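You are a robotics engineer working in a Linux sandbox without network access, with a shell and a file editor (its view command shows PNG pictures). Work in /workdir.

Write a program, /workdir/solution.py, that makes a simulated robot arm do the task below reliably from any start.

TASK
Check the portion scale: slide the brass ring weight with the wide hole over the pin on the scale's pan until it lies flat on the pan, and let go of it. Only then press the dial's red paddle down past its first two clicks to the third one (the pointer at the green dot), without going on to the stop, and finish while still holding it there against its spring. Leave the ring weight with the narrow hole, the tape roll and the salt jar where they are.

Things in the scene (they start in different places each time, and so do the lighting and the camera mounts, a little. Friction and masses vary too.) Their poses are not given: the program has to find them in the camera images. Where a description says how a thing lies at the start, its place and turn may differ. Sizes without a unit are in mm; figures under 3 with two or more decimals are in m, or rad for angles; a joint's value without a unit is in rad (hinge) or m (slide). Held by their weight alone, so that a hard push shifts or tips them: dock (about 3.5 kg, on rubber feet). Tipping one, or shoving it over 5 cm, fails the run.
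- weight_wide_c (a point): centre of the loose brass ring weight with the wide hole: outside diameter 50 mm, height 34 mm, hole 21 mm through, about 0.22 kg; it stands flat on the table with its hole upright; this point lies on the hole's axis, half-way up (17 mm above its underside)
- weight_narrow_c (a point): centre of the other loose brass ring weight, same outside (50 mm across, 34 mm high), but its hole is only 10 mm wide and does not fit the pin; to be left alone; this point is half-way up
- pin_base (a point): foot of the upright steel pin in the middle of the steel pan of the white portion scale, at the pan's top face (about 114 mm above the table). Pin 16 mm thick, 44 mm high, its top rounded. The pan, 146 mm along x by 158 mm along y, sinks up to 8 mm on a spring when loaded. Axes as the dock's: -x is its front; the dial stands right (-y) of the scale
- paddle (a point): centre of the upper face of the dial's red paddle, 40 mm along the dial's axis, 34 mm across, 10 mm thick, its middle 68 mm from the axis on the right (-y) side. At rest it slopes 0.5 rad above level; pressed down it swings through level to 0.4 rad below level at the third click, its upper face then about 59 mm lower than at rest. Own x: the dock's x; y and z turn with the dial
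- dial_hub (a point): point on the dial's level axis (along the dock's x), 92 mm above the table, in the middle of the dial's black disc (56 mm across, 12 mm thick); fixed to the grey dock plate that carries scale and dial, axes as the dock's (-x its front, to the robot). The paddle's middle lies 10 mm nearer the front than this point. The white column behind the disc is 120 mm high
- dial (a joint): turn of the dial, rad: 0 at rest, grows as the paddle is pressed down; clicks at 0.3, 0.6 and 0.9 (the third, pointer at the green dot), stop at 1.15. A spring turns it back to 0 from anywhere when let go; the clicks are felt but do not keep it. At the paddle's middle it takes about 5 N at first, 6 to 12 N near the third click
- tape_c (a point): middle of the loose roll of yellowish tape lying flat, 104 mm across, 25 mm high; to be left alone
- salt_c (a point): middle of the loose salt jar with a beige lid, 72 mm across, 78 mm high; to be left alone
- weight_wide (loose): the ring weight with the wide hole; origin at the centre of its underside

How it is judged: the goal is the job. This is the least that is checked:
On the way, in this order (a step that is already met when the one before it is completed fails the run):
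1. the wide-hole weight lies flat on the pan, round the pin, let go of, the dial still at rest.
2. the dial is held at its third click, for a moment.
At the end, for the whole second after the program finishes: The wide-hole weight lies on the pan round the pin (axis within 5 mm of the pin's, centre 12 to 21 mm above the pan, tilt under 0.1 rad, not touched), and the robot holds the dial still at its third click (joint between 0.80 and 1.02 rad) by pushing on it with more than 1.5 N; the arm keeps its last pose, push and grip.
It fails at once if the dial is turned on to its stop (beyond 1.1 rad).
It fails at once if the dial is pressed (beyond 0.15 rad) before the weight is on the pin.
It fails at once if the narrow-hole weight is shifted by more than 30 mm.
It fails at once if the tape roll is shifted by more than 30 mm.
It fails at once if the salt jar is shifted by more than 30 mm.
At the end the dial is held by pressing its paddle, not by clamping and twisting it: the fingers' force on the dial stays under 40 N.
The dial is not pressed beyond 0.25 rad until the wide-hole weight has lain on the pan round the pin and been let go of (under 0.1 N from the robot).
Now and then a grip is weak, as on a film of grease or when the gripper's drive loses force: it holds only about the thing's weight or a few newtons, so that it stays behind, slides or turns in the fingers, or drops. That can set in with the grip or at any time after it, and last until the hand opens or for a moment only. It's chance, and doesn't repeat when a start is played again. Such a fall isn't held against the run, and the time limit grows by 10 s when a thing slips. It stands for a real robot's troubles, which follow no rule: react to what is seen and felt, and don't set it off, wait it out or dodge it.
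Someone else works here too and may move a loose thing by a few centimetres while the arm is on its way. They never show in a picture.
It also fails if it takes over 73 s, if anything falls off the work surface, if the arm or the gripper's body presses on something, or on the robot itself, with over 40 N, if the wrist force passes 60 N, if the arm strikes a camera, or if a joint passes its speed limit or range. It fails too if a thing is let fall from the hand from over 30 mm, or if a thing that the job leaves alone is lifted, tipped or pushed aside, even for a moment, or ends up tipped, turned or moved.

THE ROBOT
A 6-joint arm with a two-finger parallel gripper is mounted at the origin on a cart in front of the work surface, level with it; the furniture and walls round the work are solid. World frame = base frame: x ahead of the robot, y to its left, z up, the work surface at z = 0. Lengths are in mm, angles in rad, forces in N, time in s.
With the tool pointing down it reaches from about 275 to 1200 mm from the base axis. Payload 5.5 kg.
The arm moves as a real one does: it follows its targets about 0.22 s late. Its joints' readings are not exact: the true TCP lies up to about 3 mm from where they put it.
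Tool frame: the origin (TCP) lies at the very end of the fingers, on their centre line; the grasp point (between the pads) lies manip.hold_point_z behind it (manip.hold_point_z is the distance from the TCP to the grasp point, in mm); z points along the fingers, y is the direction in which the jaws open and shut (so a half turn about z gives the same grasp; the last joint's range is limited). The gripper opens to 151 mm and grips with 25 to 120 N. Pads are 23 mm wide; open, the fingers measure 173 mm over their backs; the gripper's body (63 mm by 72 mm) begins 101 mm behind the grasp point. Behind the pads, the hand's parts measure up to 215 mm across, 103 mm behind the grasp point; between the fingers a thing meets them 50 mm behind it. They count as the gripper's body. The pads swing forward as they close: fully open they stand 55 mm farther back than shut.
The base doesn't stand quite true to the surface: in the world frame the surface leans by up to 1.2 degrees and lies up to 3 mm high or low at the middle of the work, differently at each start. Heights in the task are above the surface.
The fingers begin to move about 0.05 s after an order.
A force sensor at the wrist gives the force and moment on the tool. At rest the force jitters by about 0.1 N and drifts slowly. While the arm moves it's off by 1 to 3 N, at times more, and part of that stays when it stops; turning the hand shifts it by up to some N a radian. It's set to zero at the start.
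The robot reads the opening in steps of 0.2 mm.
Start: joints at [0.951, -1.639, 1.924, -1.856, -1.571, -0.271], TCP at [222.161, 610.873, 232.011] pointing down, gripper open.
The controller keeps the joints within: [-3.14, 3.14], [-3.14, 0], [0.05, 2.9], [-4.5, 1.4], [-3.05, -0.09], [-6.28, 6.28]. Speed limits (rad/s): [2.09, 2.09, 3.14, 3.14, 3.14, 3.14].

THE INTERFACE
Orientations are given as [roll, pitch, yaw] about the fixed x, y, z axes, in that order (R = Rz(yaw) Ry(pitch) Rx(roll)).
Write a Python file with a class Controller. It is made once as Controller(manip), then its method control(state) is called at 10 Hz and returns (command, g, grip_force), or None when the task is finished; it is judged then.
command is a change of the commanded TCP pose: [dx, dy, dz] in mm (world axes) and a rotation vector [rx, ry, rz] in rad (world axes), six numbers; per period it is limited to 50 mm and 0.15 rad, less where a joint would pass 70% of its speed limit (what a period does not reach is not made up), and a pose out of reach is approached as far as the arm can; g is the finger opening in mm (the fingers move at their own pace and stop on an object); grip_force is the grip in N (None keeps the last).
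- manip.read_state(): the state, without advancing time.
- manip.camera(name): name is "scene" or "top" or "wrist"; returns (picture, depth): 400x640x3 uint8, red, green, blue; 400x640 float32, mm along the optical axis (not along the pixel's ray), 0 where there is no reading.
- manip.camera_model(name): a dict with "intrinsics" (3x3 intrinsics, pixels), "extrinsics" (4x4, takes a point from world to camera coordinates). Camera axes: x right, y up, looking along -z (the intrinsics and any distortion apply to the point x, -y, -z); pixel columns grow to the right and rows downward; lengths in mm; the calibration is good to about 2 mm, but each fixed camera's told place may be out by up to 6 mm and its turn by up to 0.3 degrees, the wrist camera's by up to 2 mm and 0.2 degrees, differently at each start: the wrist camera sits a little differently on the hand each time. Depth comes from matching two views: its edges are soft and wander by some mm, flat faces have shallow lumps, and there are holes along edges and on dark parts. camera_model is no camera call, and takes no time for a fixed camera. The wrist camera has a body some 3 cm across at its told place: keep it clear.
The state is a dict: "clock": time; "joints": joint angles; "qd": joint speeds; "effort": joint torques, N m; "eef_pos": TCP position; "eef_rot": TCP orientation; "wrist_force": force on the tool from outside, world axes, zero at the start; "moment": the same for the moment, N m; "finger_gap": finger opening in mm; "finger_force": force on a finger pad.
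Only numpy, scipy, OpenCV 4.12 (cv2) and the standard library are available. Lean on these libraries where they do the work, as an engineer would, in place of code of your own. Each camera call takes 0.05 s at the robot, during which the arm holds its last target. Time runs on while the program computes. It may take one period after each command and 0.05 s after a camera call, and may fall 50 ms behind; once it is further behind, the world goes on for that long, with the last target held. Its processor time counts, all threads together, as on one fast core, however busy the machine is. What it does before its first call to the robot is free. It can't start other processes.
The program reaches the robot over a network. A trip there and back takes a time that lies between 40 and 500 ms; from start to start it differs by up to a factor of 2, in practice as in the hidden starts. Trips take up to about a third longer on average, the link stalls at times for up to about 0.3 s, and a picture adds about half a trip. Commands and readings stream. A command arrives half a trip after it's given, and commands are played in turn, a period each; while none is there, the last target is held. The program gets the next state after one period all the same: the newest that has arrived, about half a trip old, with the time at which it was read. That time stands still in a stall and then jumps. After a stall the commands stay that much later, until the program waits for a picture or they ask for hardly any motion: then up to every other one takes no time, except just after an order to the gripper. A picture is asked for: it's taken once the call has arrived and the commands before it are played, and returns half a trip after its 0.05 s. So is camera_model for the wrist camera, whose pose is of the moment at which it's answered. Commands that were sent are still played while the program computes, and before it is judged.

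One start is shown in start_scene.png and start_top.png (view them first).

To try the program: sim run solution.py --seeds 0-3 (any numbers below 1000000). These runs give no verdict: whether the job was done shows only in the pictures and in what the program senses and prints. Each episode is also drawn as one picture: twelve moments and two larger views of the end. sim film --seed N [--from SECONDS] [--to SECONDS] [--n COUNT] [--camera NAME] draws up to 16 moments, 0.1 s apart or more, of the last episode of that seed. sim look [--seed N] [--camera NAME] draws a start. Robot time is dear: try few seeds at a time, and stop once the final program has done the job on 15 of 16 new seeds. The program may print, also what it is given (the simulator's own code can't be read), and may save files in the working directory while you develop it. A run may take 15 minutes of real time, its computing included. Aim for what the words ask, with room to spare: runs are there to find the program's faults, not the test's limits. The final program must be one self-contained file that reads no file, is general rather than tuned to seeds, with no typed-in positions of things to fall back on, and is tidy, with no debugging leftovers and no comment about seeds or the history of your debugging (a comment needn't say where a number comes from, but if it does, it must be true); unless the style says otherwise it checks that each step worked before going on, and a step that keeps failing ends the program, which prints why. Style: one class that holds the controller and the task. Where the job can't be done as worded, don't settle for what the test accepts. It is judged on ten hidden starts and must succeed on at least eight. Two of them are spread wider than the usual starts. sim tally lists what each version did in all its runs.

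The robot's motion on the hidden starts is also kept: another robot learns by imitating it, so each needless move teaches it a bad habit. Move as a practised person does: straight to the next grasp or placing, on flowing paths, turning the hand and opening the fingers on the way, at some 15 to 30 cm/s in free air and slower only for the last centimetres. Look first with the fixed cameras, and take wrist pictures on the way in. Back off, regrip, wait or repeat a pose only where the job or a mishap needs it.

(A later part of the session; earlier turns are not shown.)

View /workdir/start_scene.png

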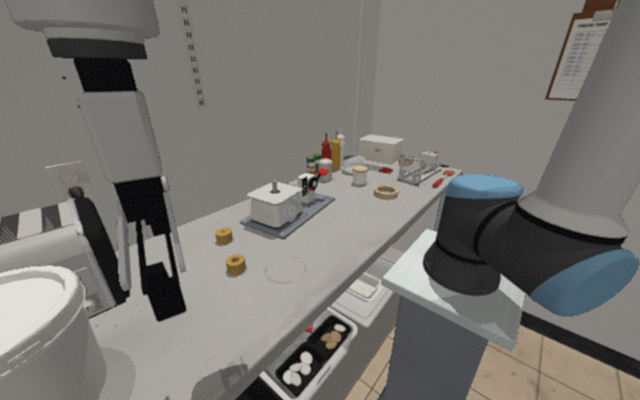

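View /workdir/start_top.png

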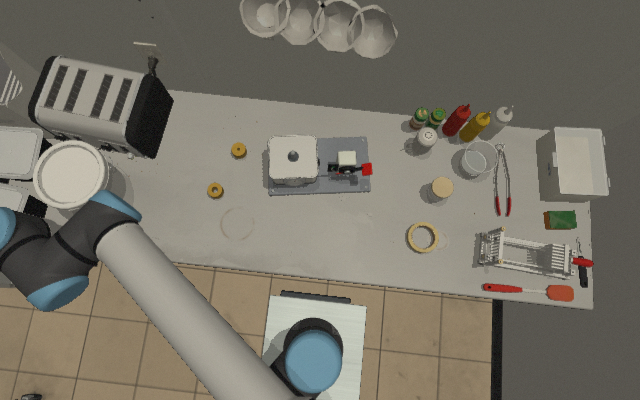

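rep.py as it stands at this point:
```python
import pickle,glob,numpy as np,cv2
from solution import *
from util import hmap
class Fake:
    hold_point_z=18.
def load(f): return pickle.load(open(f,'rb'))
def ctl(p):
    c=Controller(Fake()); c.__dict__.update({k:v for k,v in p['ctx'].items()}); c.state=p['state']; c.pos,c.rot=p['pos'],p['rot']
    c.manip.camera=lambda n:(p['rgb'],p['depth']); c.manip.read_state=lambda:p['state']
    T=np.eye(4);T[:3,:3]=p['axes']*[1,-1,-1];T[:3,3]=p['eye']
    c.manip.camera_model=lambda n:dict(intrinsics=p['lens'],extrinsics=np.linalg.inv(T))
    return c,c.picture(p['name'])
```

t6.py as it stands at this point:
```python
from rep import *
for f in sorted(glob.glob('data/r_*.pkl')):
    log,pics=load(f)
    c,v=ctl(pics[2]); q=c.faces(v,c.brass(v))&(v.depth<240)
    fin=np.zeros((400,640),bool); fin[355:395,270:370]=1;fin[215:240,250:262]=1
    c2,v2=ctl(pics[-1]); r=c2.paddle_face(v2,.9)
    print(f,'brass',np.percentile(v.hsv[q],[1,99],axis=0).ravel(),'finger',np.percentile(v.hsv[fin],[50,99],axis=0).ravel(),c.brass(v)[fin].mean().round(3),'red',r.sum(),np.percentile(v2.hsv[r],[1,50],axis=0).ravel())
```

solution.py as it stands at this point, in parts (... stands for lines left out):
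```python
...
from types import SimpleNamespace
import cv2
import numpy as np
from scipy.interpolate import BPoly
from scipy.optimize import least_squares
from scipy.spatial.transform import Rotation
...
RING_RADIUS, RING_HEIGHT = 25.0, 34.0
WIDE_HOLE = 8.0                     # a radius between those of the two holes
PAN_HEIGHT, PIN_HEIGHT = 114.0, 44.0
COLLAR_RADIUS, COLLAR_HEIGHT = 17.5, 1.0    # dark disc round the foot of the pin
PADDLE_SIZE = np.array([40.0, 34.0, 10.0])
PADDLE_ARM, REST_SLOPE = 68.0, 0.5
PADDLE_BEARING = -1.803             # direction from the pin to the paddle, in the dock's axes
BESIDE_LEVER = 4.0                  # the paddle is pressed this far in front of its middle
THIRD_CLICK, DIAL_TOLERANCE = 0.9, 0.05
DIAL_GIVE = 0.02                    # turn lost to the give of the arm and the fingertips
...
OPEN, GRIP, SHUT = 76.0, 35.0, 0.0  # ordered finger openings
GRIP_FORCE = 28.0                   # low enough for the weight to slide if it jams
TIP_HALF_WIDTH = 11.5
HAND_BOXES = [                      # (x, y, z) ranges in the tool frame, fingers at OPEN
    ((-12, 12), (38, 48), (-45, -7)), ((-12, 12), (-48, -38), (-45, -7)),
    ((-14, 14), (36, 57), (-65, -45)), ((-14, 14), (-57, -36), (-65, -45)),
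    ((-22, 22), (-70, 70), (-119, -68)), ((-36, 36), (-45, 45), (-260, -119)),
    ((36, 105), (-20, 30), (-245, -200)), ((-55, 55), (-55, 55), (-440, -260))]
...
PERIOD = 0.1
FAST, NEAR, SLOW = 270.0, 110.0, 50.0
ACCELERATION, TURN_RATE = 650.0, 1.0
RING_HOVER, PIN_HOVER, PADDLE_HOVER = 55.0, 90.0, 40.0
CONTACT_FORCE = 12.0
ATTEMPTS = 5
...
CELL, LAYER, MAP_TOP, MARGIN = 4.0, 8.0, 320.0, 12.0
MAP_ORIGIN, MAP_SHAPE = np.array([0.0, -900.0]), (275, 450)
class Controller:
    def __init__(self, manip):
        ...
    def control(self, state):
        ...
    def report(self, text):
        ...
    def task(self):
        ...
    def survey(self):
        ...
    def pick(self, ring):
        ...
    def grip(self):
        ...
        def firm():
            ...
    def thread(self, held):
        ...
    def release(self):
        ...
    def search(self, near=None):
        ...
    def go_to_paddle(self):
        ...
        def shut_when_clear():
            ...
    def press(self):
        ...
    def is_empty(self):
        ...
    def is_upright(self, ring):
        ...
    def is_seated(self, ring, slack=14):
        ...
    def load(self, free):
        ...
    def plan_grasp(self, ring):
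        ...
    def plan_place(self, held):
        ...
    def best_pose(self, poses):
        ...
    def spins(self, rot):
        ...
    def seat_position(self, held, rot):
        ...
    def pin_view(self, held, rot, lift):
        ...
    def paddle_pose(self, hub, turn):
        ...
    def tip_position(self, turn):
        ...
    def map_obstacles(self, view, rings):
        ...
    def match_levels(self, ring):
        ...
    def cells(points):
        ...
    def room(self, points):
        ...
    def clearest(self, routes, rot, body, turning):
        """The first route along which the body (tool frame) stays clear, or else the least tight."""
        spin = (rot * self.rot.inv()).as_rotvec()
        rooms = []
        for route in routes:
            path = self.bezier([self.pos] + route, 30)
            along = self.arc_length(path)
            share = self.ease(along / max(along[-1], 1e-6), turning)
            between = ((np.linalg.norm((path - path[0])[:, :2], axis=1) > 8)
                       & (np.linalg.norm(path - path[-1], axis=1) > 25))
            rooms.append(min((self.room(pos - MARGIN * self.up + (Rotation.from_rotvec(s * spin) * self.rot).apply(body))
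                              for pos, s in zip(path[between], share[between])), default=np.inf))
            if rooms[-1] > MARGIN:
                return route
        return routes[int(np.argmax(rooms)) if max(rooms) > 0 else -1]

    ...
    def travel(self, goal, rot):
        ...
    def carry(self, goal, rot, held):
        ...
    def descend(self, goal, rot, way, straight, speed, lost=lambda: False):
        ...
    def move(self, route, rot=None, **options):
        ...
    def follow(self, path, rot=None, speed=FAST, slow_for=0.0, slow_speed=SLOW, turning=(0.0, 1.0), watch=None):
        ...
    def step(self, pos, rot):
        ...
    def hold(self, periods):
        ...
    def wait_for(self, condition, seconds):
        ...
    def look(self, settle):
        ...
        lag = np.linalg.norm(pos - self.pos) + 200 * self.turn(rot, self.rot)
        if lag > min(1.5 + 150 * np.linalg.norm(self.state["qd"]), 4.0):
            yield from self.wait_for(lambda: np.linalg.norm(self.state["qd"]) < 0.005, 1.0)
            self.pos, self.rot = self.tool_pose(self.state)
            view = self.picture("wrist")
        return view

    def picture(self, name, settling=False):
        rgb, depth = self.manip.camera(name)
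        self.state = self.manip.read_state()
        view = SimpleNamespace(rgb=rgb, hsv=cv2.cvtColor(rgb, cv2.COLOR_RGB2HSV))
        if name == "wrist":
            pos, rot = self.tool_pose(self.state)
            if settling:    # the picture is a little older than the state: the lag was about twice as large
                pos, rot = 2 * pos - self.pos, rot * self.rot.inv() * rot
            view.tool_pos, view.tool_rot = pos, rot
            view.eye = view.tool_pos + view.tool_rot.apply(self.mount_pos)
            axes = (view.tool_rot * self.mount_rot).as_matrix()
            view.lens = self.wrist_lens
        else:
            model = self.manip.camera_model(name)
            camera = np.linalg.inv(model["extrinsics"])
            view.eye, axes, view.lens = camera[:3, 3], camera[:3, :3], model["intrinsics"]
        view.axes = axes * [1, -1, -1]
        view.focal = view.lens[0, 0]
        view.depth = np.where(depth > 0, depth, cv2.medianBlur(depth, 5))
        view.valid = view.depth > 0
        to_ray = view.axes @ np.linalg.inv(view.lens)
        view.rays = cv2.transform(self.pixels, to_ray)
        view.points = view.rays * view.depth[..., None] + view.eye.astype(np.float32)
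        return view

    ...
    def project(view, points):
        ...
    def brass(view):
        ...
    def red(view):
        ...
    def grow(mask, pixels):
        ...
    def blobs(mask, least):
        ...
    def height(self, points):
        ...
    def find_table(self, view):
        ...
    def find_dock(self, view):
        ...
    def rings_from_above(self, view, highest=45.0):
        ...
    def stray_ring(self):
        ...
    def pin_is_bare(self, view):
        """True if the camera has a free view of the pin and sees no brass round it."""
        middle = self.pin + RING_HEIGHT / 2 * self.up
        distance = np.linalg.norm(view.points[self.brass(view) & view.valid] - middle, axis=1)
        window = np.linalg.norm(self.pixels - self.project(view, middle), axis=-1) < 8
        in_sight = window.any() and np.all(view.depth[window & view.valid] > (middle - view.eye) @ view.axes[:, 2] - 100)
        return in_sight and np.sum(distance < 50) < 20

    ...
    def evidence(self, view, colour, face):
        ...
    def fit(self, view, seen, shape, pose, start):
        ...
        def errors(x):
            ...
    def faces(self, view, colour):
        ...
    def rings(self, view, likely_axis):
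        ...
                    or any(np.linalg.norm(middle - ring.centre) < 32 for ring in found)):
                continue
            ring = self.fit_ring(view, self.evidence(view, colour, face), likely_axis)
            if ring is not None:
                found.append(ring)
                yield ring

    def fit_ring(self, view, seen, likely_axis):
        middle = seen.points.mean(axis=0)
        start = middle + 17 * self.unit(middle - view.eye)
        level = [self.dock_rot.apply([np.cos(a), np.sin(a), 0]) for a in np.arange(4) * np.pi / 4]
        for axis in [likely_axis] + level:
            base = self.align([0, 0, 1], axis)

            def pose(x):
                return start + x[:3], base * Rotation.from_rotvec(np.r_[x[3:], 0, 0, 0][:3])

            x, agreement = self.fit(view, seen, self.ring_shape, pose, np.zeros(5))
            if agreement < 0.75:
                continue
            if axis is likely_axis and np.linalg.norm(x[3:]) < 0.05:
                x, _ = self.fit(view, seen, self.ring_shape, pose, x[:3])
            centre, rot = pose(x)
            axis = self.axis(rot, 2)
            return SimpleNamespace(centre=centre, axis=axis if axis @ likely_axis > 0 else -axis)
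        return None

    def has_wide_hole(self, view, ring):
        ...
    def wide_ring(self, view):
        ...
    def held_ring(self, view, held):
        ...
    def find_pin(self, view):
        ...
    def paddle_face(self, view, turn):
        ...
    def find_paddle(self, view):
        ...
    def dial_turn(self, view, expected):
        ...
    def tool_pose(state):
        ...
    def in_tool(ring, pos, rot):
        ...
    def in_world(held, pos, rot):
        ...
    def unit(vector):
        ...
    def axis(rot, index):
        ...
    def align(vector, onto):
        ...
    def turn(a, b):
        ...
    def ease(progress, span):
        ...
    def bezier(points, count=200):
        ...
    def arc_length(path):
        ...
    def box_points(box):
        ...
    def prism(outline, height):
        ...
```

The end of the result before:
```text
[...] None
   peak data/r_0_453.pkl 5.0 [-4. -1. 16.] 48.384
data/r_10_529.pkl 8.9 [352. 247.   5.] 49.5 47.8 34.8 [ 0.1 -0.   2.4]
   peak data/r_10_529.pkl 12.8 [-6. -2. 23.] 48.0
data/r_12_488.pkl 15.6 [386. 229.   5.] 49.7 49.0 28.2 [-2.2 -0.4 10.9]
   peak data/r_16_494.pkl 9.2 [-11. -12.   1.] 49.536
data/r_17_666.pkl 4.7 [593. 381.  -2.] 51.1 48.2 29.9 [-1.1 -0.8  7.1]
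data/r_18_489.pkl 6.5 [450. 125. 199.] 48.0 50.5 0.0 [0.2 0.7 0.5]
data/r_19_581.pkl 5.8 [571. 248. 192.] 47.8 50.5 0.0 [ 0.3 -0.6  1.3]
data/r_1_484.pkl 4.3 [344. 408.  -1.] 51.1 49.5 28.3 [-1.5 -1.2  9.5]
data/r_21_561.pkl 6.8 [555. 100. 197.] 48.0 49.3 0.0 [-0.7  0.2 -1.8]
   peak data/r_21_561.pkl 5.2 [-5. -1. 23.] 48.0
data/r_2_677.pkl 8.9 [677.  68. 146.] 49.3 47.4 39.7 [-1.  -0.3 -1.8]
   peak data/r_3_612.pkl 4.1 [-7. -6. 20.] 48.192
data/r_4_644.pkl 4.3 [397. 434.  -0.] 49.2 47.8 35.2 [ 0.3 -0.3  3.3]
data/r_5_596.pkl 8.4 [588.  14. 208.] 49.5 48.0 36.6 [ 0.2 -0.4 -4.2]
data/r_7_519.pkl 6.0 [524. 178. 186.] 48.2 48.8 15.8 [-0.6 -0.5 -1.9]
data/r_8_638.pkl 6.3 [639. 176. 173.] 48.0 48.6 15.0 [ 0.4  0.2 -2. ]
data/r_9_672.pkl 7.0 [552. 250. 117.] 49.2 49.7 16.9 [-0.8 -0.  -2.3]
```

```bash
cd /workdir; (cat solution.py devtail.py droptail.py; echo "DROPS=[11,14,16,20,28]") > drop.py; sim run drop.py --seeds 45,47,48,50 | grep -v ' pic '; sed -n 1,330p solution.py
```

```text
seed 45: ran (23.66 s, 0.21 s of it while the program computed)
  peaks (forces smoothed over 0.04 s; joint_speed as a share of its limit): {'wrist_N': 11.64, 'joint_speed': 0.4}
  printed:
      0.6 s     grasp [408. 301.  11.] rpy [-3.14  0.    1.22] room 123
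      3.3 s     wide [402.8 304.4  16. ] axis [0.01 0.   1.  ] hole True
      3.3 s     grasp [403. 304.   3.] rpy [-3.14  0.    1.22] room 125
      4.7 s  holding the wide-hole weight
      4.7 s     WILL DROP at 16
      7.5 s  the weight is no longer in the hand
      8.5 s  found the wide-hole weight
      8.5 s     grasp [455. 243.  10.] rpy [-3.14  0.    1.22] room 114
     10.7 s     wide [448.6 250.3  15.8] axis [0.01 0.   1.  ] hole True
     10.7 s     grasp [448. 250.   3.] rpy [-3.14  0.    1.22] room 113
     12.1 s  holding the wide-hole weight
     14.7 s     held [ -1.    0.1 -12.1] (was [  0.    0.  -11.5]) axis [ 0.  0. -1.] rel pin [ -4.1  -7.  105.2]
     14.7 s     pin True [484.7 -19.5 114.7] moved [-4.9  3.5  1.5]
     16.9 s     held [ -0.9   0.1 -12.1] (was [ -1.    0.1 -12.1]) axis [ 0.  0. -1.] rel pin [-0.2  0.2 16.1]
     16.9 s  the weight lies on the pan round the pin
     19.7 s     hub True moved [-2.2  5.2  4.2] rel pin [ -52.6 -175.5  -22.6]
     22.3 s  dial at 0.91 rad, pressed with 10.6 N
    /workdir/data/r_25_484.pkl
seed 47: ran (14.47 s, 0.33 s of it while the program computed)
  peaks (forces smoothed over 0.04 s; joint_speed as a share of its limit): {'wrist_N': 15.65, 'joint_speed': 0.39}
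  printed:
      0.3 s     grasp [545. 284.  10.] rpy [3.14 0.01 0.59] room 26
      3.2 s     wide [542.7 280.1   9. ] axis [0.   0.01 1.  ] hole True
      3.2 s     grasp [543. 280.  -4.] rpy [3.14 0.01 0.59] room 23
      4.5 s  holding the wide-hole weight
      4.5 s     WILL DROP at 20
      6.8 s     held [-1.   0.1 -5.9] (was [  0.    0.  -11.5]) axis [ 0.  0. -1.] rel pin [-7.4 -5.3 99.3]
      6.8 s     pin True [676.9 104.4 107.4] moved [-1.5 -6.1  0.9]
      7.9 s  the weight is no longer in the hand
      8.4 s     wide [678.1 104.  122.6] axis [0.   0.01 1.  ] hole True
      8.4 s  found the wide-hole weight
     10.7 s     hub True moved [-0.2 -2.   5.1] rel pin [ -55.3 -174.7  -21.3]
     13.1 s  dial at 0.94 rad, pressed with 14.0 N
    /workdir/data/r_24_676.pkl
seed 48: ran (21.72 s, 0.31 s of it while the program computed)
  peaks (forces smoothed over 0.04 s; joint_speed as a share of its limit): {'wrist_N': 23.9, 'joint_speed': 0.29}; upsets: ['weight_wide was moved 16 mm at 2.2 s']
  printed:
      0.5 s     grasp [527. 255.  -1.] rpy [3.14 0.01 1.22] room 73
      3.5 s     wide [537.  273.2   7.5] axis [0.   0.01 1.  ] hole True
      3.5 s     grasp [537. 273.  -6.] rpy [3.14 0.01 1.22] room 59
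      5.0 s  holding the wide-hole weight
      5.0 s     WILL DROP at 16
      7.6 s  the weight is no longer in the hand
      8.3 s     wide [560.6  62.4 124.3] axis [0.   0.01 1.  ] hole True
      8.3 s  found the wide-hole weight
      8.3 s     grasp [561.  62. 111.] rpy [3.14 0.01 1.38] room 28
      9.7 s     wide [559.4  64.2 121.8] axis [0.   0.01 1.  ] hole True
      9.7 s     grasp [559.  64. 109.] rpy [3.14 0.01 1.38] room 28
     11.0 s  holding the wide-hole weight
     12.7 s     held [ -2.6  -1.1 -11.7] (was [  0.    0.  -11.5]) axis [-0. -0. -1.] rel pin [ -4.1  -9.  104.5]
     12.7 s     pin True [561.4  29.5 106.7] moved [-3.3  9.3 -1.3]
     14.9 s     held [ -2.2  -1.2 -11.8] (was [ -2.6  -1.1 -11.7]) axis [-0.  0. -1.] rel pin [ 0.   0.4 16.3]
     14.9 s  the weight lies on the pan round the pin
     17.8 s     hub True moved [0.3 7.3 5.1] rel pin [ -51.3 -176.7  -19.4]
     20.3 s  dial at 0.94 rad, pressed with 13.1 N
    /workdir/data/r_23_561.pkl
seed 50: ran (20.72 s, 0.16 s of it while the program computed)
  peaks (forces smoothed over 0.04 s; joint_speed as a share of its limit): {'wrist_N': 12.2, 'joint_speed': 0.27}
  printed:
      0.4 s     grasp [538. 364.  -3.] rpy [-3.12 -0.    1.22] room 106
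      3.2 s     wide [546.3 368.3  14.1] axis [ 0.02 -0.01  1.  ] hole True
      3.2 s     grasp [546. 368.   1.] rpy [-3.12 -0.    1.22] room 109
      4.5 s  holding the wide-hole weight
      4.5 s     WILL DROP at 16
      6.9 s  the weight is no longer in the hand
      7.6 s     wide [614.7 166.8 125.1] axis [ 0.02 -0.01  1.  ] hole True
      7.6 s  found the wide-hole weight
      7.6 s     grasp [615. 167. 112.] rpy [-3.13 -0.01  1.85] room 26
      9.1 s     wide [613.6 168.  123.9] axis [ 0.02 -0.01  1.  ] hole True
      9.1 s     grasp [613. 168. 111.] rpy [-3.13 -0.01  1.85] room 26
     10.4 s  holding the wide-hole weight
     12.0 s     held [ -0.9   0.6 -11.1] (was [  0.   -0.  -11.5]) axis [ 0. -0. -1.] rel pin [  1.   -7.8 104. ]
     12.0 s     pin True [637.2 138.6 106.7] moved [ 5.4  5.3 -1. ]
     14.2 s     held [ -0.8   1.  -11.3] (was [ -0.9   0.6 -11.1]) axis [-0. -0. -1.] rel pin [ 0.4  0.1 16.7]
     14.2 s  the weight lies on the pan round the pin
     16.8 s     hub True moved [9.6 6.7 2.9] rel pin [ -51.3 -176.3  -19.2]
     19.3 s  dial at 0.91 rad, pressed with 9.6 N
    /workdir/data/r_26_637.pkl
seed 45 drawn, picture: /workdir/pics/film_40_45.png
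seed 47 drawn, picture: /workdir/pics/film_40_47.png
seed 48 drawn, picture: /workdir/pics/film_40_48.png
seed 50 drawn, picture: /workdir/pics/film_40_50.png
4 run
"""Put the wide-hole ring weight on the scale's pin, then hold the dial at its third click.

The top camera gives the layout. The wrist camera refines it on the way in to the weight,
the pin and the paddle, and checks the results. Units: mm, rad, N, s.
"""
from types import SimpleNamespace

import cv2
import numpy as np
from scipy.interpolate import BPoly
from scipy.optimize import least_squares
from scipy.spatial.transform import Rotation

# The things
RING_RADIUS, RING_HEIGHT = 25.0, 34.0
WIDE_HOLE = 8.0                     # a radius between those of the two holes
PAN_HEIGHT, PIN_HEIGHT = 114.0, 44.0
COLLAR_RADIUS, COLLAR_HEIGHT = 17.5, 1.0    # dark disc round the foot of the pin
PADDLE_SIZE = np.array([40.0, 34.0, 10.0])
PADDLE_ARM, REST_SLOPE = 68.0, 0.5
PADDLE_BEARING = -1.803             # direction from the pin to the paddle, in the dock's axes
BESIDE_LEVER = 4.0                  # the paddle is pressed this far in front of its middle
THIRD_CLICK, DIAL_TOLERANCE = 0.9, 0.05
DIAL_GIVE = 0.02                    # turn lost to the give of the arm and the fingertips

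# The hand
OPEN, GRIP, SHUT = 76.0, 35.0, 0.0  # ordered finger openings
GRIP_FORCE = 28.0                   # low enough for the weight to slide if it jams
TIP_HALF_WIDTH = 11.5
HAND_BOXES = [                      # (x, y, z) ranges in the tool frame, fingers at OPEN
    ((-12, 12), (38, 48), (-45, -7)), ((-12, 12), (-48, -38), (-45, -7)),
    ((-14, 14), (36, 57), (-65, -45)), ((-14, 14), (-57, -36), (-65, -45)),
    ((-22, 22), (-70, 70), (-119, -68)), ((-36, 36), (-45, 45), (-260, -119)),
    ((36, 105), (-20, 30), (-245, -200)), ((-55, 55), (-55, 55), (-440, -260))]

# Motion
PERIOD = 0.1
FAST, NEAR, SLOW = 270.0, 110.0, 50.0
ACCELERATION, TURN_RATE = 650.0, 1.0
RING_HOVER, PIN_HOVER, PADDLE_HOVER = 55.0, 90.0, 40.0
CONTACT_FORCE = 12.0
ATTEMPTS = 5

# Obstacle map
CELL, LAYER, MAP_TOP, MARGIN = 4.0, 8.0, 320.0, 12.0
MAP_ORIGIN, MAP_SHAPE = np.array([0.0, -900.0]), (275, 450)


class Controller:
    def __init__(self, manip):
        cv2.setNumThreads(1)
        self.manip = manip
        self.pixels = np.dstack(np.meshgrid(np.arange(640), np.arange(400))).astype(np.float32)
        angles = np.linspace(0, 2 * np.pi, 32, endpoint=False)
        self.ring_shape = self.prism(RING_RADIUS * np.c_[np.cos(angles), np.sin(angles)], RING_HEIGHT)
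        corners = np.array([[1, 1], [-1, 1], [-1, -1], [1, -1]])
        self.paddle_shape = self.prism(corners * (PADDLE_SIZE[:2] / 2 - 1), PADDLE_SIZE[2])  # rounded edges
        self.hand_points = np.vstack([self.box_points(box) for box in HAND_BOXES])
        self.state = None
        self.pos = self.rot = self.home = None                      # commanded TCP pose, and the first
        self.mount_pos = self.mount_rot = self.wrist_lens = None    # wrist camera in the tool frame
        self.up = self.table_level = self.distance = None           # table plane and obstacle map
        self.dock_rot = self.press_rot = self.pin = self.hub = None
        self.level_shift = None                                     # wrist camera's heights over the map's
        self.narrow = np.full(3, np.inf)                            # the other weight, once it is seen
        self.last_step = np.zeros(3)
        self.opening = OPEN
        self.commands = self.task()

    def control(self, state):
        self.state = state
        try:
            return next(self.commands), self.opening, GRIP_FORCE
        except StopIteration:
            return None
        except RuntimeError as error:
            print(f"Giving up: {error}")
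            return None

    def report(self, text):
        print(f"{self.state['clock']:5.1f} s  {text}")

    # ------------------------------------------------------------------ the task

    def task(self):
        self.pos, self.rot = self.home = self.tool_pose(self.state)
        model = self.manip.camera_model("wrist")
        camera = np.linalg.inv(model["extrinsics"])
        self.wrist_lens = model["intrinsics"]
        self.mount_pos = self.rot.inv().apply(camera[:3, 3] - self.pos)
        self.mount_rot = self.rot.inv() * Rotation.from_matrix(camera[:3, :3])
        ring = self.survey() or (yield from self.search(self.pin))
        for _ in range(ATTEMPTS):
            if not self.is_seated(ring):
                held = yield from self.pick(ring)
                if held is None or not (yield from self.thread(held)):
                    ring = yield from self.search()
                    continue
            yield from self.release()
            yield from self.go_to_paddle()
            if not self.pin_is_bare(self.picture("scene")):
                yield from self.press()
                return
            self.report("the weight is not seen on the pin")
            ring = yield from self.search(self.pin)
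        raise RuntimeError(f"the weight is not on the pin after {ATTEMPTS} attempts")

    def survey(self):
        """Find the table, the dock and the weights from above. Returns the wide-hole one if in sight."""
        for _ in range(3):
            view = self.picture("top")
            self.find_table(view)
            if self.find_dock(view):
                break
        else:
            raise RuntimeError("the top camera does not show the scale and the dial")
        rings = sorted(self.rings_from_above(view), key=lambda ring: ring.hole)
        self.map_obstacles(view, rings)
        wide = rings.pop() if len(rings) > 1 or (rings and rings[0].hole > WIDE_HOLE) else None
        if rings:
            self.narrow = rings[0].centre
        return wide

    def pick(self, ring):
        """Grasp the weight. Returns its pose in the tool frame, or None if it is not held."""
        self.opening = OPEN
        pos, rot, room = self.plan_grasp(ring)
        for _ in range(ATTEMPTS):
            yield from self.travel(pos - RING_HOVER * self.axis(rot, 2), rot)
            expected = ring
            ring = self.wide_ring((yield from self.look(2)))
            if ring is None or self.is_seated(ring):
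                self.report("the weight is not where it was expected")
                return None
            self.match_levels(ring)
            pos, rot, room = self.plan_grasp(ring)
            shift_limit, turn_limit = (60, 1.2) if self.is_upright(ring) else (6, 0.3)
            if np.linalg.norm(ring.centre - expected.centre) < shift_limit and self.turn(self.rot, rot) < turn_limit:
                break
        else:
            raise RuntimeError("the weight does not stay in one place")

        if not (yield from self.descend(pos, rot, self.axis(rot, 2), 40, NEAR if room > 8 else SLOW / 2)):
            self.report("the fingers met something beside the weight")
            yield from self.move([self.pos - RING_HOVER * self.axis(self.rot, 2)], speed=NEAR)
            return None
        yield from self.hold(1)
        if not (yield from self.grip()):
            yield from self.release()
            yield from self.move([self.pos - RING_HOVER * self.axis(self.rot, 2)], speed=NEAR)
            return None
        self.report("holding the wide-hole weight")
        return self.in_tool(ring, self.pos, self.rot)

    def grip(self):
        """Close the fingers. True if they are felt to hold the weight firmly across its diameter."""
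        def firm():
            return self.state["finger_force"] > GRIP_FORCE / 2

        self.opening = GRIP
        yield self.step(self.pos - 1.5 * self.axis(self.rot, 2), self.rot)  # the pads swing forward as they close
        yield from self.wait_for(lambda: self.state["finger_gap"] < 2 * RING_RADIUS + 3, 2.0)
        yield from self.wait_for(lambda: firm() or self.is_empty(), 0.5)
        if firm() and abs(self.state["finger_gap"] - 2 * RING_RADIUS) < 5:
            return True
        self.report(f"no good grip: fingers at {self.state['finger_gap']:.0f} mm, {self.state['finger_force']:.0f} N")
        return False

    def thread(self, held):
        """Carry the weight over the pin and lower it on to the pan. False if it was lost."""
        rot = self.plan_place(held)
        lift = 0.0
        for _ in range(ATTEMPTS):
            if not (yield from self.carry(self.pin_view(held, rot, lift), rot, held)):
                return False
            view = yield from self.look(3)
            held = self.held_ring(view, held)
            if held is None:
                return False
            rot = self.plan_place(held)
            if self.turn(self.rot, rot) > 0.2:
                self.report("the weight has turned in the fingers")
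                continue
            if not self.find_pin(view):
                self.report("the pin is not in sight")
                lift += 25
                continue
            seat = self.seat_position(held, rot)
            reached = yield from self.descend(seat, rot, -self.up, PIN_HEIGHT + 11, SLOW, self.is_empty)
            view = yield from self.look(2)
            held = self.held_ring(view, held)
            if held is None:
                return False
            if self.is_seated(self.in_world(held, view.tool_pos, view.tool_rot), slack=4):
                self.report("the weight lies on the pan round the pin")
                return True
            self.report("the weight did not reach the pan" if reached else "the weight caught on the pin")
            rise = PIN_HEIGHT + 15 - self.up @ (self.pos - self.seat_position(held, self.rot))
            yield from self.move([self.pos + max(rise, 0) * self.up], speed=NEAR)
            rot = self.plan_place(held)
        raise RuntimeError("the weight does not go over the pin")

    def release(self):
        self.opening = OPEN
        if not (yield from self.wait_for(lambda: self.state["finger_gap"] > 2 * RING_RADIUS + 6, 3.0)):
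            raise RuntimeError("the fingers do not open")

    def search(self, near=None):
        """Find the wide-hole weight when it is lost or hidden, widening the view step by step."""
        self.opening = OPEN
        near = self.pos if near is None else near
        ring = self.wide_ring((yield from self.look(3))) or self.stray_ring()
        if ring is None:
            yield from self.travel(near + (280 - self.height(near)) * self.up, self.press_rot)
            ring = self.wide_ring((yield from self.look(2))) or self.stray_ring()
        if ring is None:
            yield from self.travel(*self.home)
            yield from self.hold(3)
            ring = self.stray_ring()
        if ring is None:
            raise RuntimeError("the wide-hole weight is nowhere to be seen")
        self.report("found the wide-hole weight")
        return ring

    def go_to_paddle(self):
        """Rise clear of the weight and the pin, and shut the fingers on the way to the dial."""
        def shut_when_clear():
            if np.linalg.norm((self.pos - self.pin)[:2]) > 70:
                self.opening = SHUT

        corner = self.pos + max(PIN_HEIGHT + 30 - self.up @ (self.pos - self.pin), 0) * self.up
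        goal = self.tip_position(0.0) + PADDLE_HOVER * self.up
        yield from self.move([corner, corner, goal], self.press_rot, turning=(0.25, 0.95), watch=shut_when_clear)
        self.opening = SHUT

    def press(self):
        """Take the paddle along its arc to the third click and check the dial's turn."""
        for _ in range(3):
            if self.find_paddle((yield from self.look(1))):
                break
        else:
            raise RuntimeError("the paddle is not in sight")
        if not (yield from self.wait_for(lambda: self.state["finger_gap"] < 10, 2.0)):
            raise RuntimeError("the fingers do not shut")
        free = self.state["wrist_force"].copy()
        start = self.tip_position(0.0)
        path = self.bezier([self.pos, start + 0.6 * PADDLE_HOVER * self.up, start])
        aim = THIRD_CLICK + DIAL_GIVE
        arc = [self.tip_position(turn) for turn in np.linspace(0, aim, 60)[1:]]
        path = np.vstack([path, arc])
        for _ in range(ATTEMPTS):
            if not (yield from self.follow(path, speed=NEAR, slow_for=70,
                                           watch=lambda: self.load(free) > 2.5 * CONTACT_FORCE)):
                yield from self.move([self.pos + PADDLE_HOVER * self.up], speed=NEAR)
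                raise RuntimeError("the paddle resists far more than its spring should")
            yield from self.hold(3)
            turn = self.dial_turn(self.picture("wrist"), aim)
            push = (self.state["wrist_force"] - free) @ self.up
            if turn is None:
                path = np.array([self.pos])
                continue
            self.report(f"dial at {turn:.2f} rad, pressed with {push:.1f} N")
            if abs(turn - THIRD_CLICK) < DIAL_TOLERANCE and push > 2.0:
                return
            aim += np.clip(THIRD_CLICK - turn, -0.1, 0.1)
            path = np.array([self.pos, self.tip_position(aim)])
        raise RuntimeError("could not confirm that the dial is held at its third click")

    def is_empty(self):
        return self.state["finger_gap"] < 2 * RING_RADIUS - 7 and self.state["finger_force"] < 3

    def is_upright(self, ring):
        return ring.axis @ self.up > np.cos(0.15)

    def is_seated(self, ring, slack=14):
        """On the pan round the pin. The slack allows for a pin that was seen only from afar."""
        offset = ring.centre - self.pin
        above = offset @ self.up
        return (self.is_upright(ring) and np.linalg.norm(offset - above * self.up) < slack + 2
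                and -RING_HEIGHT / 2 < above < RING_HEIGHT / 2 + slack)

    def load(self, free):
        return np.linalg.norm(self.state["wrist_force"] - free)

    # ------------------------------------------------------------------ planning

    def plan_grasp(self, ring):
        """TCP pose with the jaws across the weight's diameter, and the room round the hand there.

        A weight that does not stand upright is taken half-way between its axis and the
        vertical, so that the hand leans as far the other way when it sets it down.
        """
        if self.is_upright(ring):
            depth = 13.0
            options = self.spins(self.align(self.axis(self.rot, 2), -self.up) * self.rot)
        else:
            depth = 6.0
            options = []
            for axis in (ring.axis, -ring.axis):
                if axis @ self.up > -0.3:
                    z = -self.unit(axis + self.up)
                    across = self.unit(np.cross(axis, self.up))
                    options += [Rotation.from_matrix(np.c_[np.cross(y, z), y, z]) for y in (across, -across)]
        return self.best_pose([(ring.centre + depth * self.axis(rot, 2), rot) for rot in options])

    def plan_place(self, held):
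        """Hand orientation in which the held weight is upright."""
        rot = self.align(self.rot.apply(held.axis), self.up) * self.rot
        if self.axis(rot, 2) @ self.up < -np.cos(0.35):
            return rot
        return self.best_pose([(self.seat_position(held, r) + PIN_HEIGHT * self.up, r) for r in self.spins(rot)])[1]

    def best_pose(self, poses):
        """The pose that keeps the hand clear with the least turning, and its room."""
        rated = [(pos, rot, self.room(pos + rot.apply(self.hand_points))) for pos, rot in poses]
        return min(rated, key=lambda r: self.turn(self.rot, r[1]) + 0.5 * self.turn(r[1], self.press_rot)
                   + 0.012 * max(26 - r[2], 0) ** 2)

    def spins(self, rot):
        return [Rotation.from_rotvec(angle * self.up) * rot for angle in np.arange(-20, 20) * np.pi / 20]

    def seat_position(self, held, rot):
        """TCP position with the held weight round the pin, just bearing on the sprung pan."""
        return self.pin + (RING_HEIGHT / 2 - 2.0) * self.up - rot.apply(held.centre)

    def pin_view(self, held, rot, lift):
        """TCP position over the pin from which the camera sees its foot past the held weight."""
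        eye = rot.apply(self.mount_pos)
        ring = rot.apply(held.centre)
        aside = self.unit(np.cross(self.up, self.axis(rot, 1)))
```

```bash
cd /workdir; python3 - <<'E'
s=open('/workdir/solution.py').read()
def rep(a,b):
    global s
    assert s.count(a)==1,a
    s=s.replace(a,b)
rep('''        ring = self.survey() or (yield from self.search(self.pin))
''','''        ring = self.survey() or (yield from self.search(self.pin))
        rechecked = False
''')
rep('''            if not self.pin_is_bare(self.picture("scene")):''','''            if rechecked or not self.pin_is_bare(self.picture("scene")):''')
rep('''            ring = yield from self.search(self.pin)
        raise''','''            ring = yield from self.search(self.pin)
            rechecked = self.is_seated(ring)
        raise''')
rep('''            aim += np.clip(THIRD_CLICK - turn, -0.1, 0.1)
''','''            aim = np.clip(aim + THIRD_CLICK - turn, THIRD_CLICK - 0.1, THIRD_CLICK + 0.12)
''')
rep("GRIP_FORCE = 28.0                   # low enough for the weight to slide if it jams","GRIP_FORCE = 28.0")
rep('''        self.mount_rot = self.rot.inv() * Rotation.from_matrix(camera[:3, :3])
''','''        self.mount_rot = self.rot.inv() * Rotation.from_matrix(camera[:3, :3])

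''')
rep('''            rooms.append(min((self.room(pos - MARGIN * self.up + (Rotation.from_rotvec(s * spin) * self.rot).apply(body))
                              for pos, s in zip(path[between], share[between])), default=np.inf))
''','''            bodies = [pos + (Rotation.from_rotvec(s * spin) * self.rot).apply(body)
                      for pos, s in zip(path[between], share[between])]
            rooms.append(min((self.room(points - MARGIN * self.up) for points in bodies), default=np.inf))
''')
rep('''        in_sight = window.any() and np.all(view.depth[window & view.valid] > (middle - view.eye) @ view.axes[:, 2] - 100)
''','''        depth = (middle - view.eye) @ view.axes[:, 2]
        in_sight = window.any() and np.all(view.depth[window & view.valid] > depth - 100)
''')
rep('''            def pose(x):
                return start + x[:3], base * Rotation.from_rotvec(np.r_[x[3:], 0, 0, 0][:3])
''','''            def pose(x):    # a shift, and with five numbers also a tilt
                return start + x[:3], base * Rotation.from_rotvec([*x[3:], 0]) if len(x) == 5 else base
''')
rep('''    def fit_ring(self, view, seen, likely_axis):
''','''    def fit_ring(self, view, seen, likely_axis):
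        """Fit a weight's pose, trying its likely axis first and then axes of one lying on its side."""
''')
rep('''        start = middle + 17 * self.unit''','''        start = middle + RING_HEIGHT / 2 * self.unit''')
rep('''    def picture(self, name, settling=False):
''','''    def picture(self, name, settling=False):
        """A camera's colours and depth, with its pose and a world point for each pixel."""
''')
rep('''        to_ray = view.axes @ np.linalg.inv(view.lens)
        view.rays = cv2.transform(self.pixels, to_ray)
        view.points = view.rays * view.depth''','''        rays = cv2.transform(self.pixels, view.axes @ np.linalg.inv(view.lens))
        view.points = rays * view.depth''')
open('/workdir/solution.py','w').write(s)
E
awk 'length>120' solution.py; python3 - <<'E'
import sys; sys.path.insert(0,'/workdir')
import os; os.chdir('/workdir')
from rep import *
out=[]
for f in sorted(glob.glob('data/r_*.pkl')):
    log,pics=load(f)
    for p in pics:
        if p['name']=='scene':
            c,v=ctl(p); m=c.pin+17*c.up
            out.append((int((np.linalg.norm(v.points[c.brass(v)&v.valid]-m,axis=1)<50).sum()),bool(c.pin_is_bare(v))))
print(out)
E
sed -n 330,720p solution.py
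```

```text
[(161, False), (134, False), (150, False), (122, False), (124, False), (120, False), (157, False), (131, False), (112, False), (143, False), (146, False), (145, False), (117, False), (116, False), (116, False), (120, False), (112, False), (142, False), (123, False), (122, False), (107, False), (111, False), (110, False), (144, False), (127, False), (119, False), (121, False)]
        """TCP position over the pin from which the camera sees its foot past the held weight."""
        eye = rot.apply(self.mount_pos)
        ring = rot.apply(held.centre)
        aside = self.unit(np.cross(self.up, self.axis(rot, 1)))
        for shift in sorted(range(-60, 61, 4), key=abs):
            pos = self.seat_position(held, rot) + (PIN_HOVER + lift) * self.up - shift * aside
            if np.linalg.norm(np.cross(ring - eye, self.unit(self.pin - pos - eye))) > RING_RADIUS + 7:
                break
        return pos

    def paddle_pose(self, hub, turn):
        """Centre and orientation of the paddle at a turn of the dial."""
        rot = self.dock_rot * Rotation.from_rotvec([turn - REST_SLOPE, 0, 0])
        return hub + rot.apply([0, -PADDLE_ARM, 0]), rot

    def tip_position(self, turn):
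        """TCP position at which the upright shut fingers hold the dial at this turn.

        Their outer edge bears on the paddle while it slopes up, their inner edge after that.
        """
        centre, rot = self.paddle_pose(self.hub, turn)
        edge = TIP_HALF_WIDTH * np.sign(turn - REST_SLOPE)
        return centre + rot.apply([-BESIDE_LEVER, edge, PADDLE_SIZE[2] / 2]) - self.dock_rot.apply([0, edge, 0])

    def map_obstacles(self, view, rings):
        """For each level above the table, the distance to whatever stands higher than that."""
        height = cv2.medianBlur(self.height(view.points).astype(np.float32), 3)
        keep = view.valid & (height > 9) & ~self.grow(height > MAP_TOP + 40, 3)
        for centre, radius in [(self.pos, 140), (np.zeros(3), 275)] + [(r.centre, 36) for r in rings]:
            keep &= np.linalg.norm(view.points[..., :2] - centre[:2], axis=-1) > radius
        skyline = np.zeros(MAP_SHAPE)
        np.maximum.at(skyline, self.cells(view.points[keep]), height[keep])
        self.distance = CELL * np.array([
            cv2.distanceTransform((skyline <= level).astype(np.uint8), cv2.DIST_L2, 5)
            for level in np.arange(0, MAP_TOP, LAYER)])

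    def match_levels(self, ring):
        """Correct the top camera's heights by the first close view of the weight on the table."""
        if self.level_shift is None:
            self.level_shift = np.clip(self.height(ring.centre) - RING_HEIGHT / 2, -15, 15)
            self.pin = self.pin + self.level_shift * self.up
            self.hub = self.hub + self.level_shift * self.up

    @staticmethod
    def cells(points):
        index = np.round((points[:, :2] - MAP_ORIGIN) / CELL).astype(int)
        return tuple(np.clip(index, 0, np.array(MAP_SHAPE) - 1).T)

    def room(self, points):
        """Least horizontal distance from the points to an obstacle that reaches up to them."""
        height = self.height(points) - (self.level_shift or 0.0)
        layer = np.clip(height // LAYER, 0, len(self.distance) - 1).astype(int)
        room = self.distance[(layer, *self.cells(points))].min()
        low = points[height < RING_HEIGHT + 5]
        return np.min(np.linalg.norm(low[:, :2] - self.narrow[:2], axis=1) - RING_RADIUS, initial=room)

    def clearest(self, routes, rot, body, turning):
        """The first route along which the body (tool frame) stays clear, or else the least tight."""
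        spin = (rot * self.rot.inv()).as_rotvec()
        rooms = []
        for route in routes:
            path = self.bezier([self.pos] + route, 30)
            along = self.arc_length(path)
            share = self.ease(along / max(along[-1], 1e-6), turning)
            between = ((np.linalg.norm((path - path[0])[:, :2], axis=1) > 8)
                       & (np.linalg.norm(path - path[-1], axis=1) > 25))
            bodies = [pos + (Rotation.from_rotvec(s * spin) * self.rot).apply(body)
                      for pos, s in zip(path[between], share[between])]
            rooms.append(min((self.room(points - MARGIN * self.up) for points in bodies), default=np.inf))
            if rooms[-1] > MARGIN:
                return route
        return routes[int(np.argmax(rooms)) if max(rooms) > 0 else -1]

    # ------------------------------------------------------------------ motion

    def travel(self, goal, rot):
        """Free-air move with an empty hand, arching as high as the obstacles require."""
        reach = np.linalg.norm((goal - self.pos)[:2])
        routes = [[goal + min(0.2 * reach, 60) * self.up, goal]]
        for level in (150, 210, 270):
            ends = [p + max(level - self.height(p), 0) * self.up for p in (self.pos, goal)]
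            routes.append([ends[0]] * 2 + [ends[1]] * 2 + [goal])
        turning = (0.0, 0.85)
        yield from self.move(self.clearest(routes, rot, self.hand_points, turning), rot, turning=turning)

    def carry(self, goal, rot, held):
        """Lift the weight and swing it to the goal in one arc. False if it slips out."""
        corner = self.pos + max(self.up @ (goal - self.pos), 0) * self.up
        routes = [[corner] * n + [goal] for n in (1, 2, 4)]
        body = held.centre + self.align([0, 0, 1], held.axis).apply(self.ring_shape.corners)
        turning = (0.25, 0.95)
        route = self.clearest(routes, rot, np.vstack([body, self.hand_points]), turning)
        if (yield from self.move(route, rot, turning=turning, watch=self.is_empty)):
            return True
        self.report("the weight slipped out of the fingers")
        for _ in range(3):
            yield self.step(self.pos + 0.5 * self.last_step, self.rot)
        return False

    def descend(self, goal, rot, way, straight, speed, lost=lambda: False):
        """Curve on to the line of approach, then go straight down it at this speed. False if stopped."""
        depth = way @ (goal - self.pos)
        straight = min(straight, 0.8 * depth)
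        entry = goal - straight * way
        path = np.vstack([self.bezier([self.pos, entry - 0.65 * (depth - straight) * way, entry]),
                          np.linspace(entry, goal, 40)[1:]])
        lined_up = 1 - straight / self.arc_length(path)[-1]
        free = self.state["wrist_force"].copy()
        if (yield from self.follow(path, rot, NEAR, straight, speed, (0.0, lined_up),
                                   lambda: self.load(free) > CONTACT_FORCE or lost())):
            return True
        yield self.step(self.tool_pose(self.state)[0] - 3 * way, self.rot)
        return False

    def move(self, route, rot=None, **options):
        """Follow the Bezier curve from the commanded position through these control points."""
        return (yield from self.follow(self.bezier([self.pos] + route), rot, **options))

    def follow(self, path, rot=None, speed=FAST, slow_for=0.0, slow_speed=SLOW, turning=(0.0, 1.0), watch=None):
        """Run along a path within the speed limits, turning the hand over the given share of it.

        Returns False as soon as watch() is true.
        """
        start = self.rot
        spin = ((start if rot is None else rot) * start.inv()).as_rotvec()
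        along = self.arc_length(path)
        s = np.linspace(0, max(along[-1], 1e-3), 150)
        points = np.array([np.interp(s, along, column) for column in path.T]).T
        share = self.ease(s / s[-1], turning)
        bend = np.linalg.norm(np.gradient(np.gradient(points, s, axis=0), s, axis=0), axis=1)
        limit = np.minimum.reduce([np.where(s > s[-1] - slow_for, slow_speed, speed),
                                   np.sqrt(1.5 * ACCELERATION / np.clip(bend, 1e-6, 0.3)),
                                   TURN_RATE / (np.linalg.norm(spin) * np.gradient(share, s) + 1e-9)])
        limit[[0, -1]] = 0
        v = np.sqrt((limit ** 2 + 2 * ACCELERATION * np.abs(s[:, None] - s)).min(axis=1))
        times = np.r_[0, np.cumsum(2 * np.diff(s) / (v[:-1] + v[1:]))]
        for t in np.linspace(0, times[-1], int(np.ceil(times[-1] / PERIOD)) + 1)[1:]:
            if watch and watch():
                return False
            yield self.step(np.array([np.interp(t, times, column) for column in points.T]),
                            Rotation.from_rotvec(np.interp(t, times, share) * spin) * start)
        return True

    def step(self, pos, rot):
        """The command that takes the target to this pose, or as far as one period allows."""
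        self.last_step = (pos - self.pos) * min(1, 45 / (np.linalg.norm(pos - self.pos) + 1e-9))
        command = np.r_[self.last_step, (rot * self.rot.inv()).as_rotvec()]
        self.pos, self.rot = self.pos + self.last_step, rot
        return command

    def hold(self, periods):
        for _ in range(periods):
            yield self.step(self.pos, self.rot)

    def wait_for(self, condition, seconds):
        for _ in range(round(seconds / PERIOD)):
            if condition():
                return True
            yield from self.hold(1)
        return condition()

    # ------------------------------------------------------------------ pictures

    def look(self, settle):
        """A wrist picture, taken when the arm has had some periods to catch up with its target.

        If the arm has not, or never will, it is taken again at rest from the measured pose.
        """
        yield from self.hold(settle)
        view = self.picture("wrist", settling=True)
        pos, rot = self.tool_pose(self.state)
        lag = np.linalg.norm(pos - self.pos) + 200 * self.turn(rot, self.rot)
        if lag > min(1.5 + 150 * np.linalg.norm(self.state["qd"]), 4.0):
            yield from self.wait_for(lambda: np.linalg.norm(self.state["qd"]) < 0.005, 1.0)
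            self.pos, self.rot = self.tool_pose(self.state)
            view = self.picture("wrist")
        return view

    def picture(self, name, settling=False):
        """A camera's colours and depth, with its pose and a world point for each pixel."""
        rgb, depth = self.manip.camera(name)
        self.state = self.manip.read_state()
        view = SimpleNamespace(rgb=rgb, hsv=cv2.cvtColor(rgb, cv2.COLOR_RGB2HSV))
        if name == "wrist":
            pos, rot = self.tool_pose(self.state)
            if settling:    # the picture is a little older than the state: the lag was about twice as large
                pos, rot = 2 * pos - self.pos, rot * self.rot.inv() * rot
            view.tool_pos, view.tool_rot = pos, rot
            view.eye = view.tool_pos + view.tool_rot.apply(self.mount_pos)
            axes = (view.tool_rot * self.mount_rot).as_matrix()
            view.lens = self.wrist_lens
        else:
            model = self.manip.camera_model(name)
            camera = np.linalg.inv(model["extrinsics"])
            view.eye, axes, view.lens = camera[:3, 3], camera[:3, :3], model["intrinsics"]
        view.axes = axes * [1, -1, -1]
        view.focal = view.lens[0, 0]
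        view.depth = np.where(depth > 0, depth, cv2.medianBlur(depth, 5))
        view.valid = view.depth > 0
        rays = cv2.transform(self.pixels, view.axes @ np.linalg.inv(view.lens))
        view.points = rays * view.depth[..., None] + view.eye.astype(np.float32)
        return view

    @staticmethod
    def project(view, points):
        image = (points - view.eye) @ view.axes @ view.lens.T
        return image[..., :2] / image[..., 2:]

    @staticmethod
    def brass(view):
        return cv2.inRange(view.hsv, (11, 102, 30), (35, 255, 255)) > 0

    @staticmethod
    def red(view):
        return (cv2.inRange(view.hsv, (0, 110, 28), (8, 255, 255))
                | cv2.inRange(view.hsv, (170, 110, 28), (180, 255, 255))) > 0

    @staticmethod
    def grow(mask, pixels):
        return cv2.dilate(mask.astype(np.uint8), np.ones((2 * pixels + 1,) * 2, np.uint8)) > 0

    @staticmethod
    def blobs(mask, least):
        """The mask's connected parts of at least this many pixels, largest first."""
        _, labels, stats, _ = cv2.connectedComponentsWithStats(mask.astype(np.uint8))
        areas = stats[1:, cv2.CC_STAT_AREA]
        return [labels == i + 1 for i in np.argsort(-areas) if areas[i] >= least]

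    # ------------------------------------------------------------------ fixed cameras

    def height(self, points):
        return points @ self.up - self.table_level

    def find_table(self, view):
        points = view.points[view.valid][::7].astype(float)
        points = points[(np.abs(points[:, 2]) < 30) & (np.linalg.norm(points[:, :2], axis=1) > 330)]
        terms = np.c_[points[:, :2], np.ones(len(points))]
        near = np.ones(len(points), bool)
        for tolerance in (12, 8, 5, 5):
            plane = np.linalg.lstsq(terms[near], points[near, 2], rcond=None)[0]
            near = np.abs(terms @ plane - points[:, 2]) < tolerance
        self.up = self.unit(np.r_[-plane[:2], 1])
        self.table_level = plane[2] * self.up[2]

    def find_dock(self, view):
        """The pan is the square at its height that has the red paddle beside it."""
        height = self.height(view.points)
        reds = [view.points[blob] for blob in
                self.blobs(self.red(view) & view.valid & (height > 105) & (height < 150), 40)]
        paddles = [np.median(points, axis=0) for points in reds if np.ptp(points[:, :2], axis=0).max() < 70]
        for blob in self.blobs(view.valid & (np.abs(height - PAN_HEIGHT) < 11), 1200):
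            centre, size, _ = cv2.minAreaRect(view.points[blob][:, :2].astype(np.float32))
            beside = [p for p in paddles if 150 < np.linalg.norm(p[:2] - centre) < 300 and p[1] < centre[1]]
            if min(size) < 130 or max(size) > 180 or not beside:
                continue
            paddle = min(beside, key=lambda p: np.linalg.norm(p[:2] - centre))
            yaw = np.arctan2(paddle[1] - centre[1], paddle[0] - centre[0]) - PADDLE_BEARING
            self.dock_rot = self.align([0, 0, 1], self.up) * Rotation.from_euler("z", yaw)
            self.press_rot = self.dock_rot * Rotation.from_euler("xz", [np.pi, np.pi / 2])
            self.pin = np.r_[centre, 0.0]
            self.pin[2] = (PAN_HEIGHT - self.height(self.pin)) / self.up[2]
            offset, rot = self.paddle_pose(np.zeros(3), 0.0)
            self.hub = paddle - offset - rot.apply([0, 0, PADDLE_SIZE[2] / 2])
            return True
        return False

    def rings_from_above(self, view, highest=45.0):
        """Brass things of a weight's size. Their hole is rated by how much its colour stands out."""
        height = self.height(view.points)
        rings = []
        for blob in self.blobs(self.brass(view) & view.valid & (height > 15), 70):
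            top = np.percentile(height[blob], 70)
            xy, size, _ = cv2.minAreaRect(view.points[blob][:, :2].astype(np.float32))
            hue, saturation, _ = np.median(view.hsv[blob], axis=0)
            if not (29 < min(size) and max(size) < 63 and 24 < top < highest and hue > 15 and saturation > 115
                    and np.ptp(np.percentile(height[blob], [10, 90])) < 35):
                continue
            face = np.r_[xy, 0.0]
            face[2] = (top - self.height(face)) / self.up[2]
            off_axis = np.linalg.norm(self.pixels - self.project(view, face), axis=-1) \
                * np.median(view.depth[blob]) / view.focal
            colour = np.median(view.rgb[(off_axis > 13) & (off_axis < 21)], axis=0)
            differs = np.linalg.norm(view.rgb[off_axis < 14] - colour, axis=1) / np.linalg.norm(colour)
            hole = 14 * np.sqrt(np.mean(np.clip(differs / 0.25 - 0.2, 0, 1)))
            rings.append(SimpleNamespace(centre=face - RING_HEIGHT / 2 * self.up, axis=self.up, hole=hole))
        return rings

    def stray_ring(self):
        """The weight that the top camera shows away from the narrow-hole one, if any."""
        rings = [ring for ring in self.rings_from_above(self.picture("top"), PAN_HEIGHT + 60)
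                 if np.linalg.norm(ring.centre - self.narrow) > 35]
        return min(rings, key=lambda ring: np.linalg.norm(ring.centre - self.pos), default=None)

    def pin_is_bare(self, view):
        """True if the camera has a free view of the pin and sees no brass round it."""
        middle = self.pin + RING_HEIGHT / 2 * self.up
        distance = np.linalg.norm(view.points[self.brass(view) & view.valid] - middle, axis=1)
        window = np.linalg.norm(self.pixels - self.project(view, middle), axis=-1) < 8
        depth = (middle - view.eye) @ view.axes[:, 2]
        in_sight = window.any() and np.all(view.depth[window & view.valid] > depth - 100)
        return in_sight and np.sum(distance < 50) < 20

    # ------------------------------------------------------------------ wrist camera

    def evidence(self, view, colour, face):
        """Surface points of a face, and the unhidden outline of the coloured patch it is part of."""
        labels = cv2.connectedComponents(colour.astype(np.uint8))[1]
        patch = (labels == np.bincount(labels[face]).argmax()).astype(np.uint8)
        outline = max(cv2.findContours(patch, cv2.RETR_EXTERNAL, cv2.CHAIN_APPROX_NONE)[0], key=len)[:, 0]
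        depth = view.depth[face]
        hidden = self.grow((view.hsv[..., 2] < 22) | (view.valid & (view.depth < depth.min() - 20)), 3)
        hidden |= ~self.grow(view.valid & colour & (view.depth < depth.max() + 35), 4)  # a like colour far behind
        hidden[[0, -1]] = hidden[:, [0, -1]] = True
        scale = np.median(depth) / view.focal
        close = np.linalg.norm(outline - self.pixels[face].mean(axis=0), axis=1) * scale < 38
        outline = outline[close & ~hidden[outline[:, 1], outline[:, 0]]]
        points = view.points[face].astype(float)
        return SimpleNamespace(points=points[::len(points) // 200 + 1], scale=scale,
                               outline=outline[::len(outline) // 120 + 1].astype(float))

    def fit(self, view, seen, shape, pose, start):
        """Fit a convex solid at pose(x) to the evidence. Returns x and the share that agrees."""
        def errors(x):
            centre, rot = pose(x)
            axes = rot.as_matrix()
            front = shape.normals @ ((view.eye - centre) @ axes) > 0
            surface = ((seen.points - centre) @ axes @ shape.normals[front].T - shape.offsets[front]).max(axis=1)
            image = self.project(view, centre + shape.corners @ axes.T)
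            hull = image[cv2.convexHull(image.astype(np.float32), returnPoints=False)[:, 0]]
            sides = np.roll(hull, -1, axis=0) - hull
            outward = sides[:, ::-1] * [1, -1] / (np.linalg.norm(sides, axis=1, keepdims=True) + 1e-9)
            outline = (seen.outline @ outward.T - (hull * outward).sum(axis=1)).max(axis=1) + 0.5
            return np.r_[surface, 2 * seen.scale * outline]

        x = least_squares(errors, start, loss="soft_l1", x_scale="jac", ftol=1e-3, max_nfev=25).x
        agrees = np.abs(errors(x)) < 2.5
        n = len(seen.points)
        return x, min(agrees[:n].mean(), agrees[n:].sum() / max(len(seen.outline), 20))

    def faces(self, view, colour):
        """The colour's areas of smooth depth, clear of their soft edges."""
        rough = cv2.morphologyEx(view.depth, cv2.MORPH_GRADIENT, np.ones((3, 3), np.uint8)) > 5
        return view.valid & ~rough & ~self.grow(~colour, 1)

    def rings(self, view, likely_axis):
        """Yield the pose of each weight in a wrist picture."""
        colour = self.brass(view)
        found = []
        for face in self.blobs(self.faces(view, colour) & (self.height(view.points) > 3), 250):
            points = view.points[face]
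            middle = points.mean(axis=0)
            if (np.percentile(np.linalg.norm(points - middle, axis=1), 95) > 32
                    or any(np.linalg.norm(middle - ring.centre) < 32 for ring in found)):
                continue
            ring = self.fit_ring(view, self.evidence(view, colour, face), likely_axis)
            if ring is not None:
                found.append(ring)
                yield ring

    def fit_ring(self, view, seen, likely_axis):
        """Fit a weight's pose, trying its likely axis first and then axes of one lying on its side."""
        middle = seen.points.mean(axis=0)
        start = middle + RING_HEIGHT / 2 * self.unit(middle - view.eye)
        level = [self.dock_rot.apply([np.cos(a), np.sin(a), 0]) for a in np.arange(4) * np.pi / 4]
        for axis in [likely_axis] + level:
            base = self.align([0, 0, 1], axis)

            def pose(x):    # a shift, and with five numbers also a tilt
                return start + x[:3], base * Rotation.from_rotvec([*x[3:], 0]) if len(x) == 5 else base

            x, agreement = self.fit(view, seen, self.ring_shape, pose, np.zeros(5))
            if agreement < 0.75:
                continue
            if axis is likely_axis and np.linalg.norm(x[3:]) < 0.05:
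                x, _ = self.fit(view, seen, self.ring_shape, pose, x[:3])
            centre, rot = pose(x)
            axis = self.axis(rot, 2)
            return SimpleNamespace(centre=centre, axis=axis if axis @ likely_axis > 0 else -axis)
        return None

    def has_wide_hole(self, view, ring):
        """Whether the depth falls away on a circle between the two hole sizes. None if it is hidden."""
        circle = self.ring_shape.corners[self.ring_shape.corners[:, 2] > 0] * ([WIDE_HOLE / RING_RADIUS] * 2 + [1])
        circle = ring.centre + self.align([0, 0, 1], ring.axis).apply(circle)
        depth = cv2.remap(view.depth, self.project(view, circle)[None].astype(np.float32), None, cv2.INTER_NEAREST)[0]
        behind = depth - (circle - view.eye) @ view.axes[:, 2]
        shown = behind > -8
        return np.mean(behind[shown] > 3) > 0.5 if shown.mean() > 0.4 else None

    def wide_ring(self, view):
        """The wide-hole weight in a wrist picture, if any. Notes where the other one is."""
```

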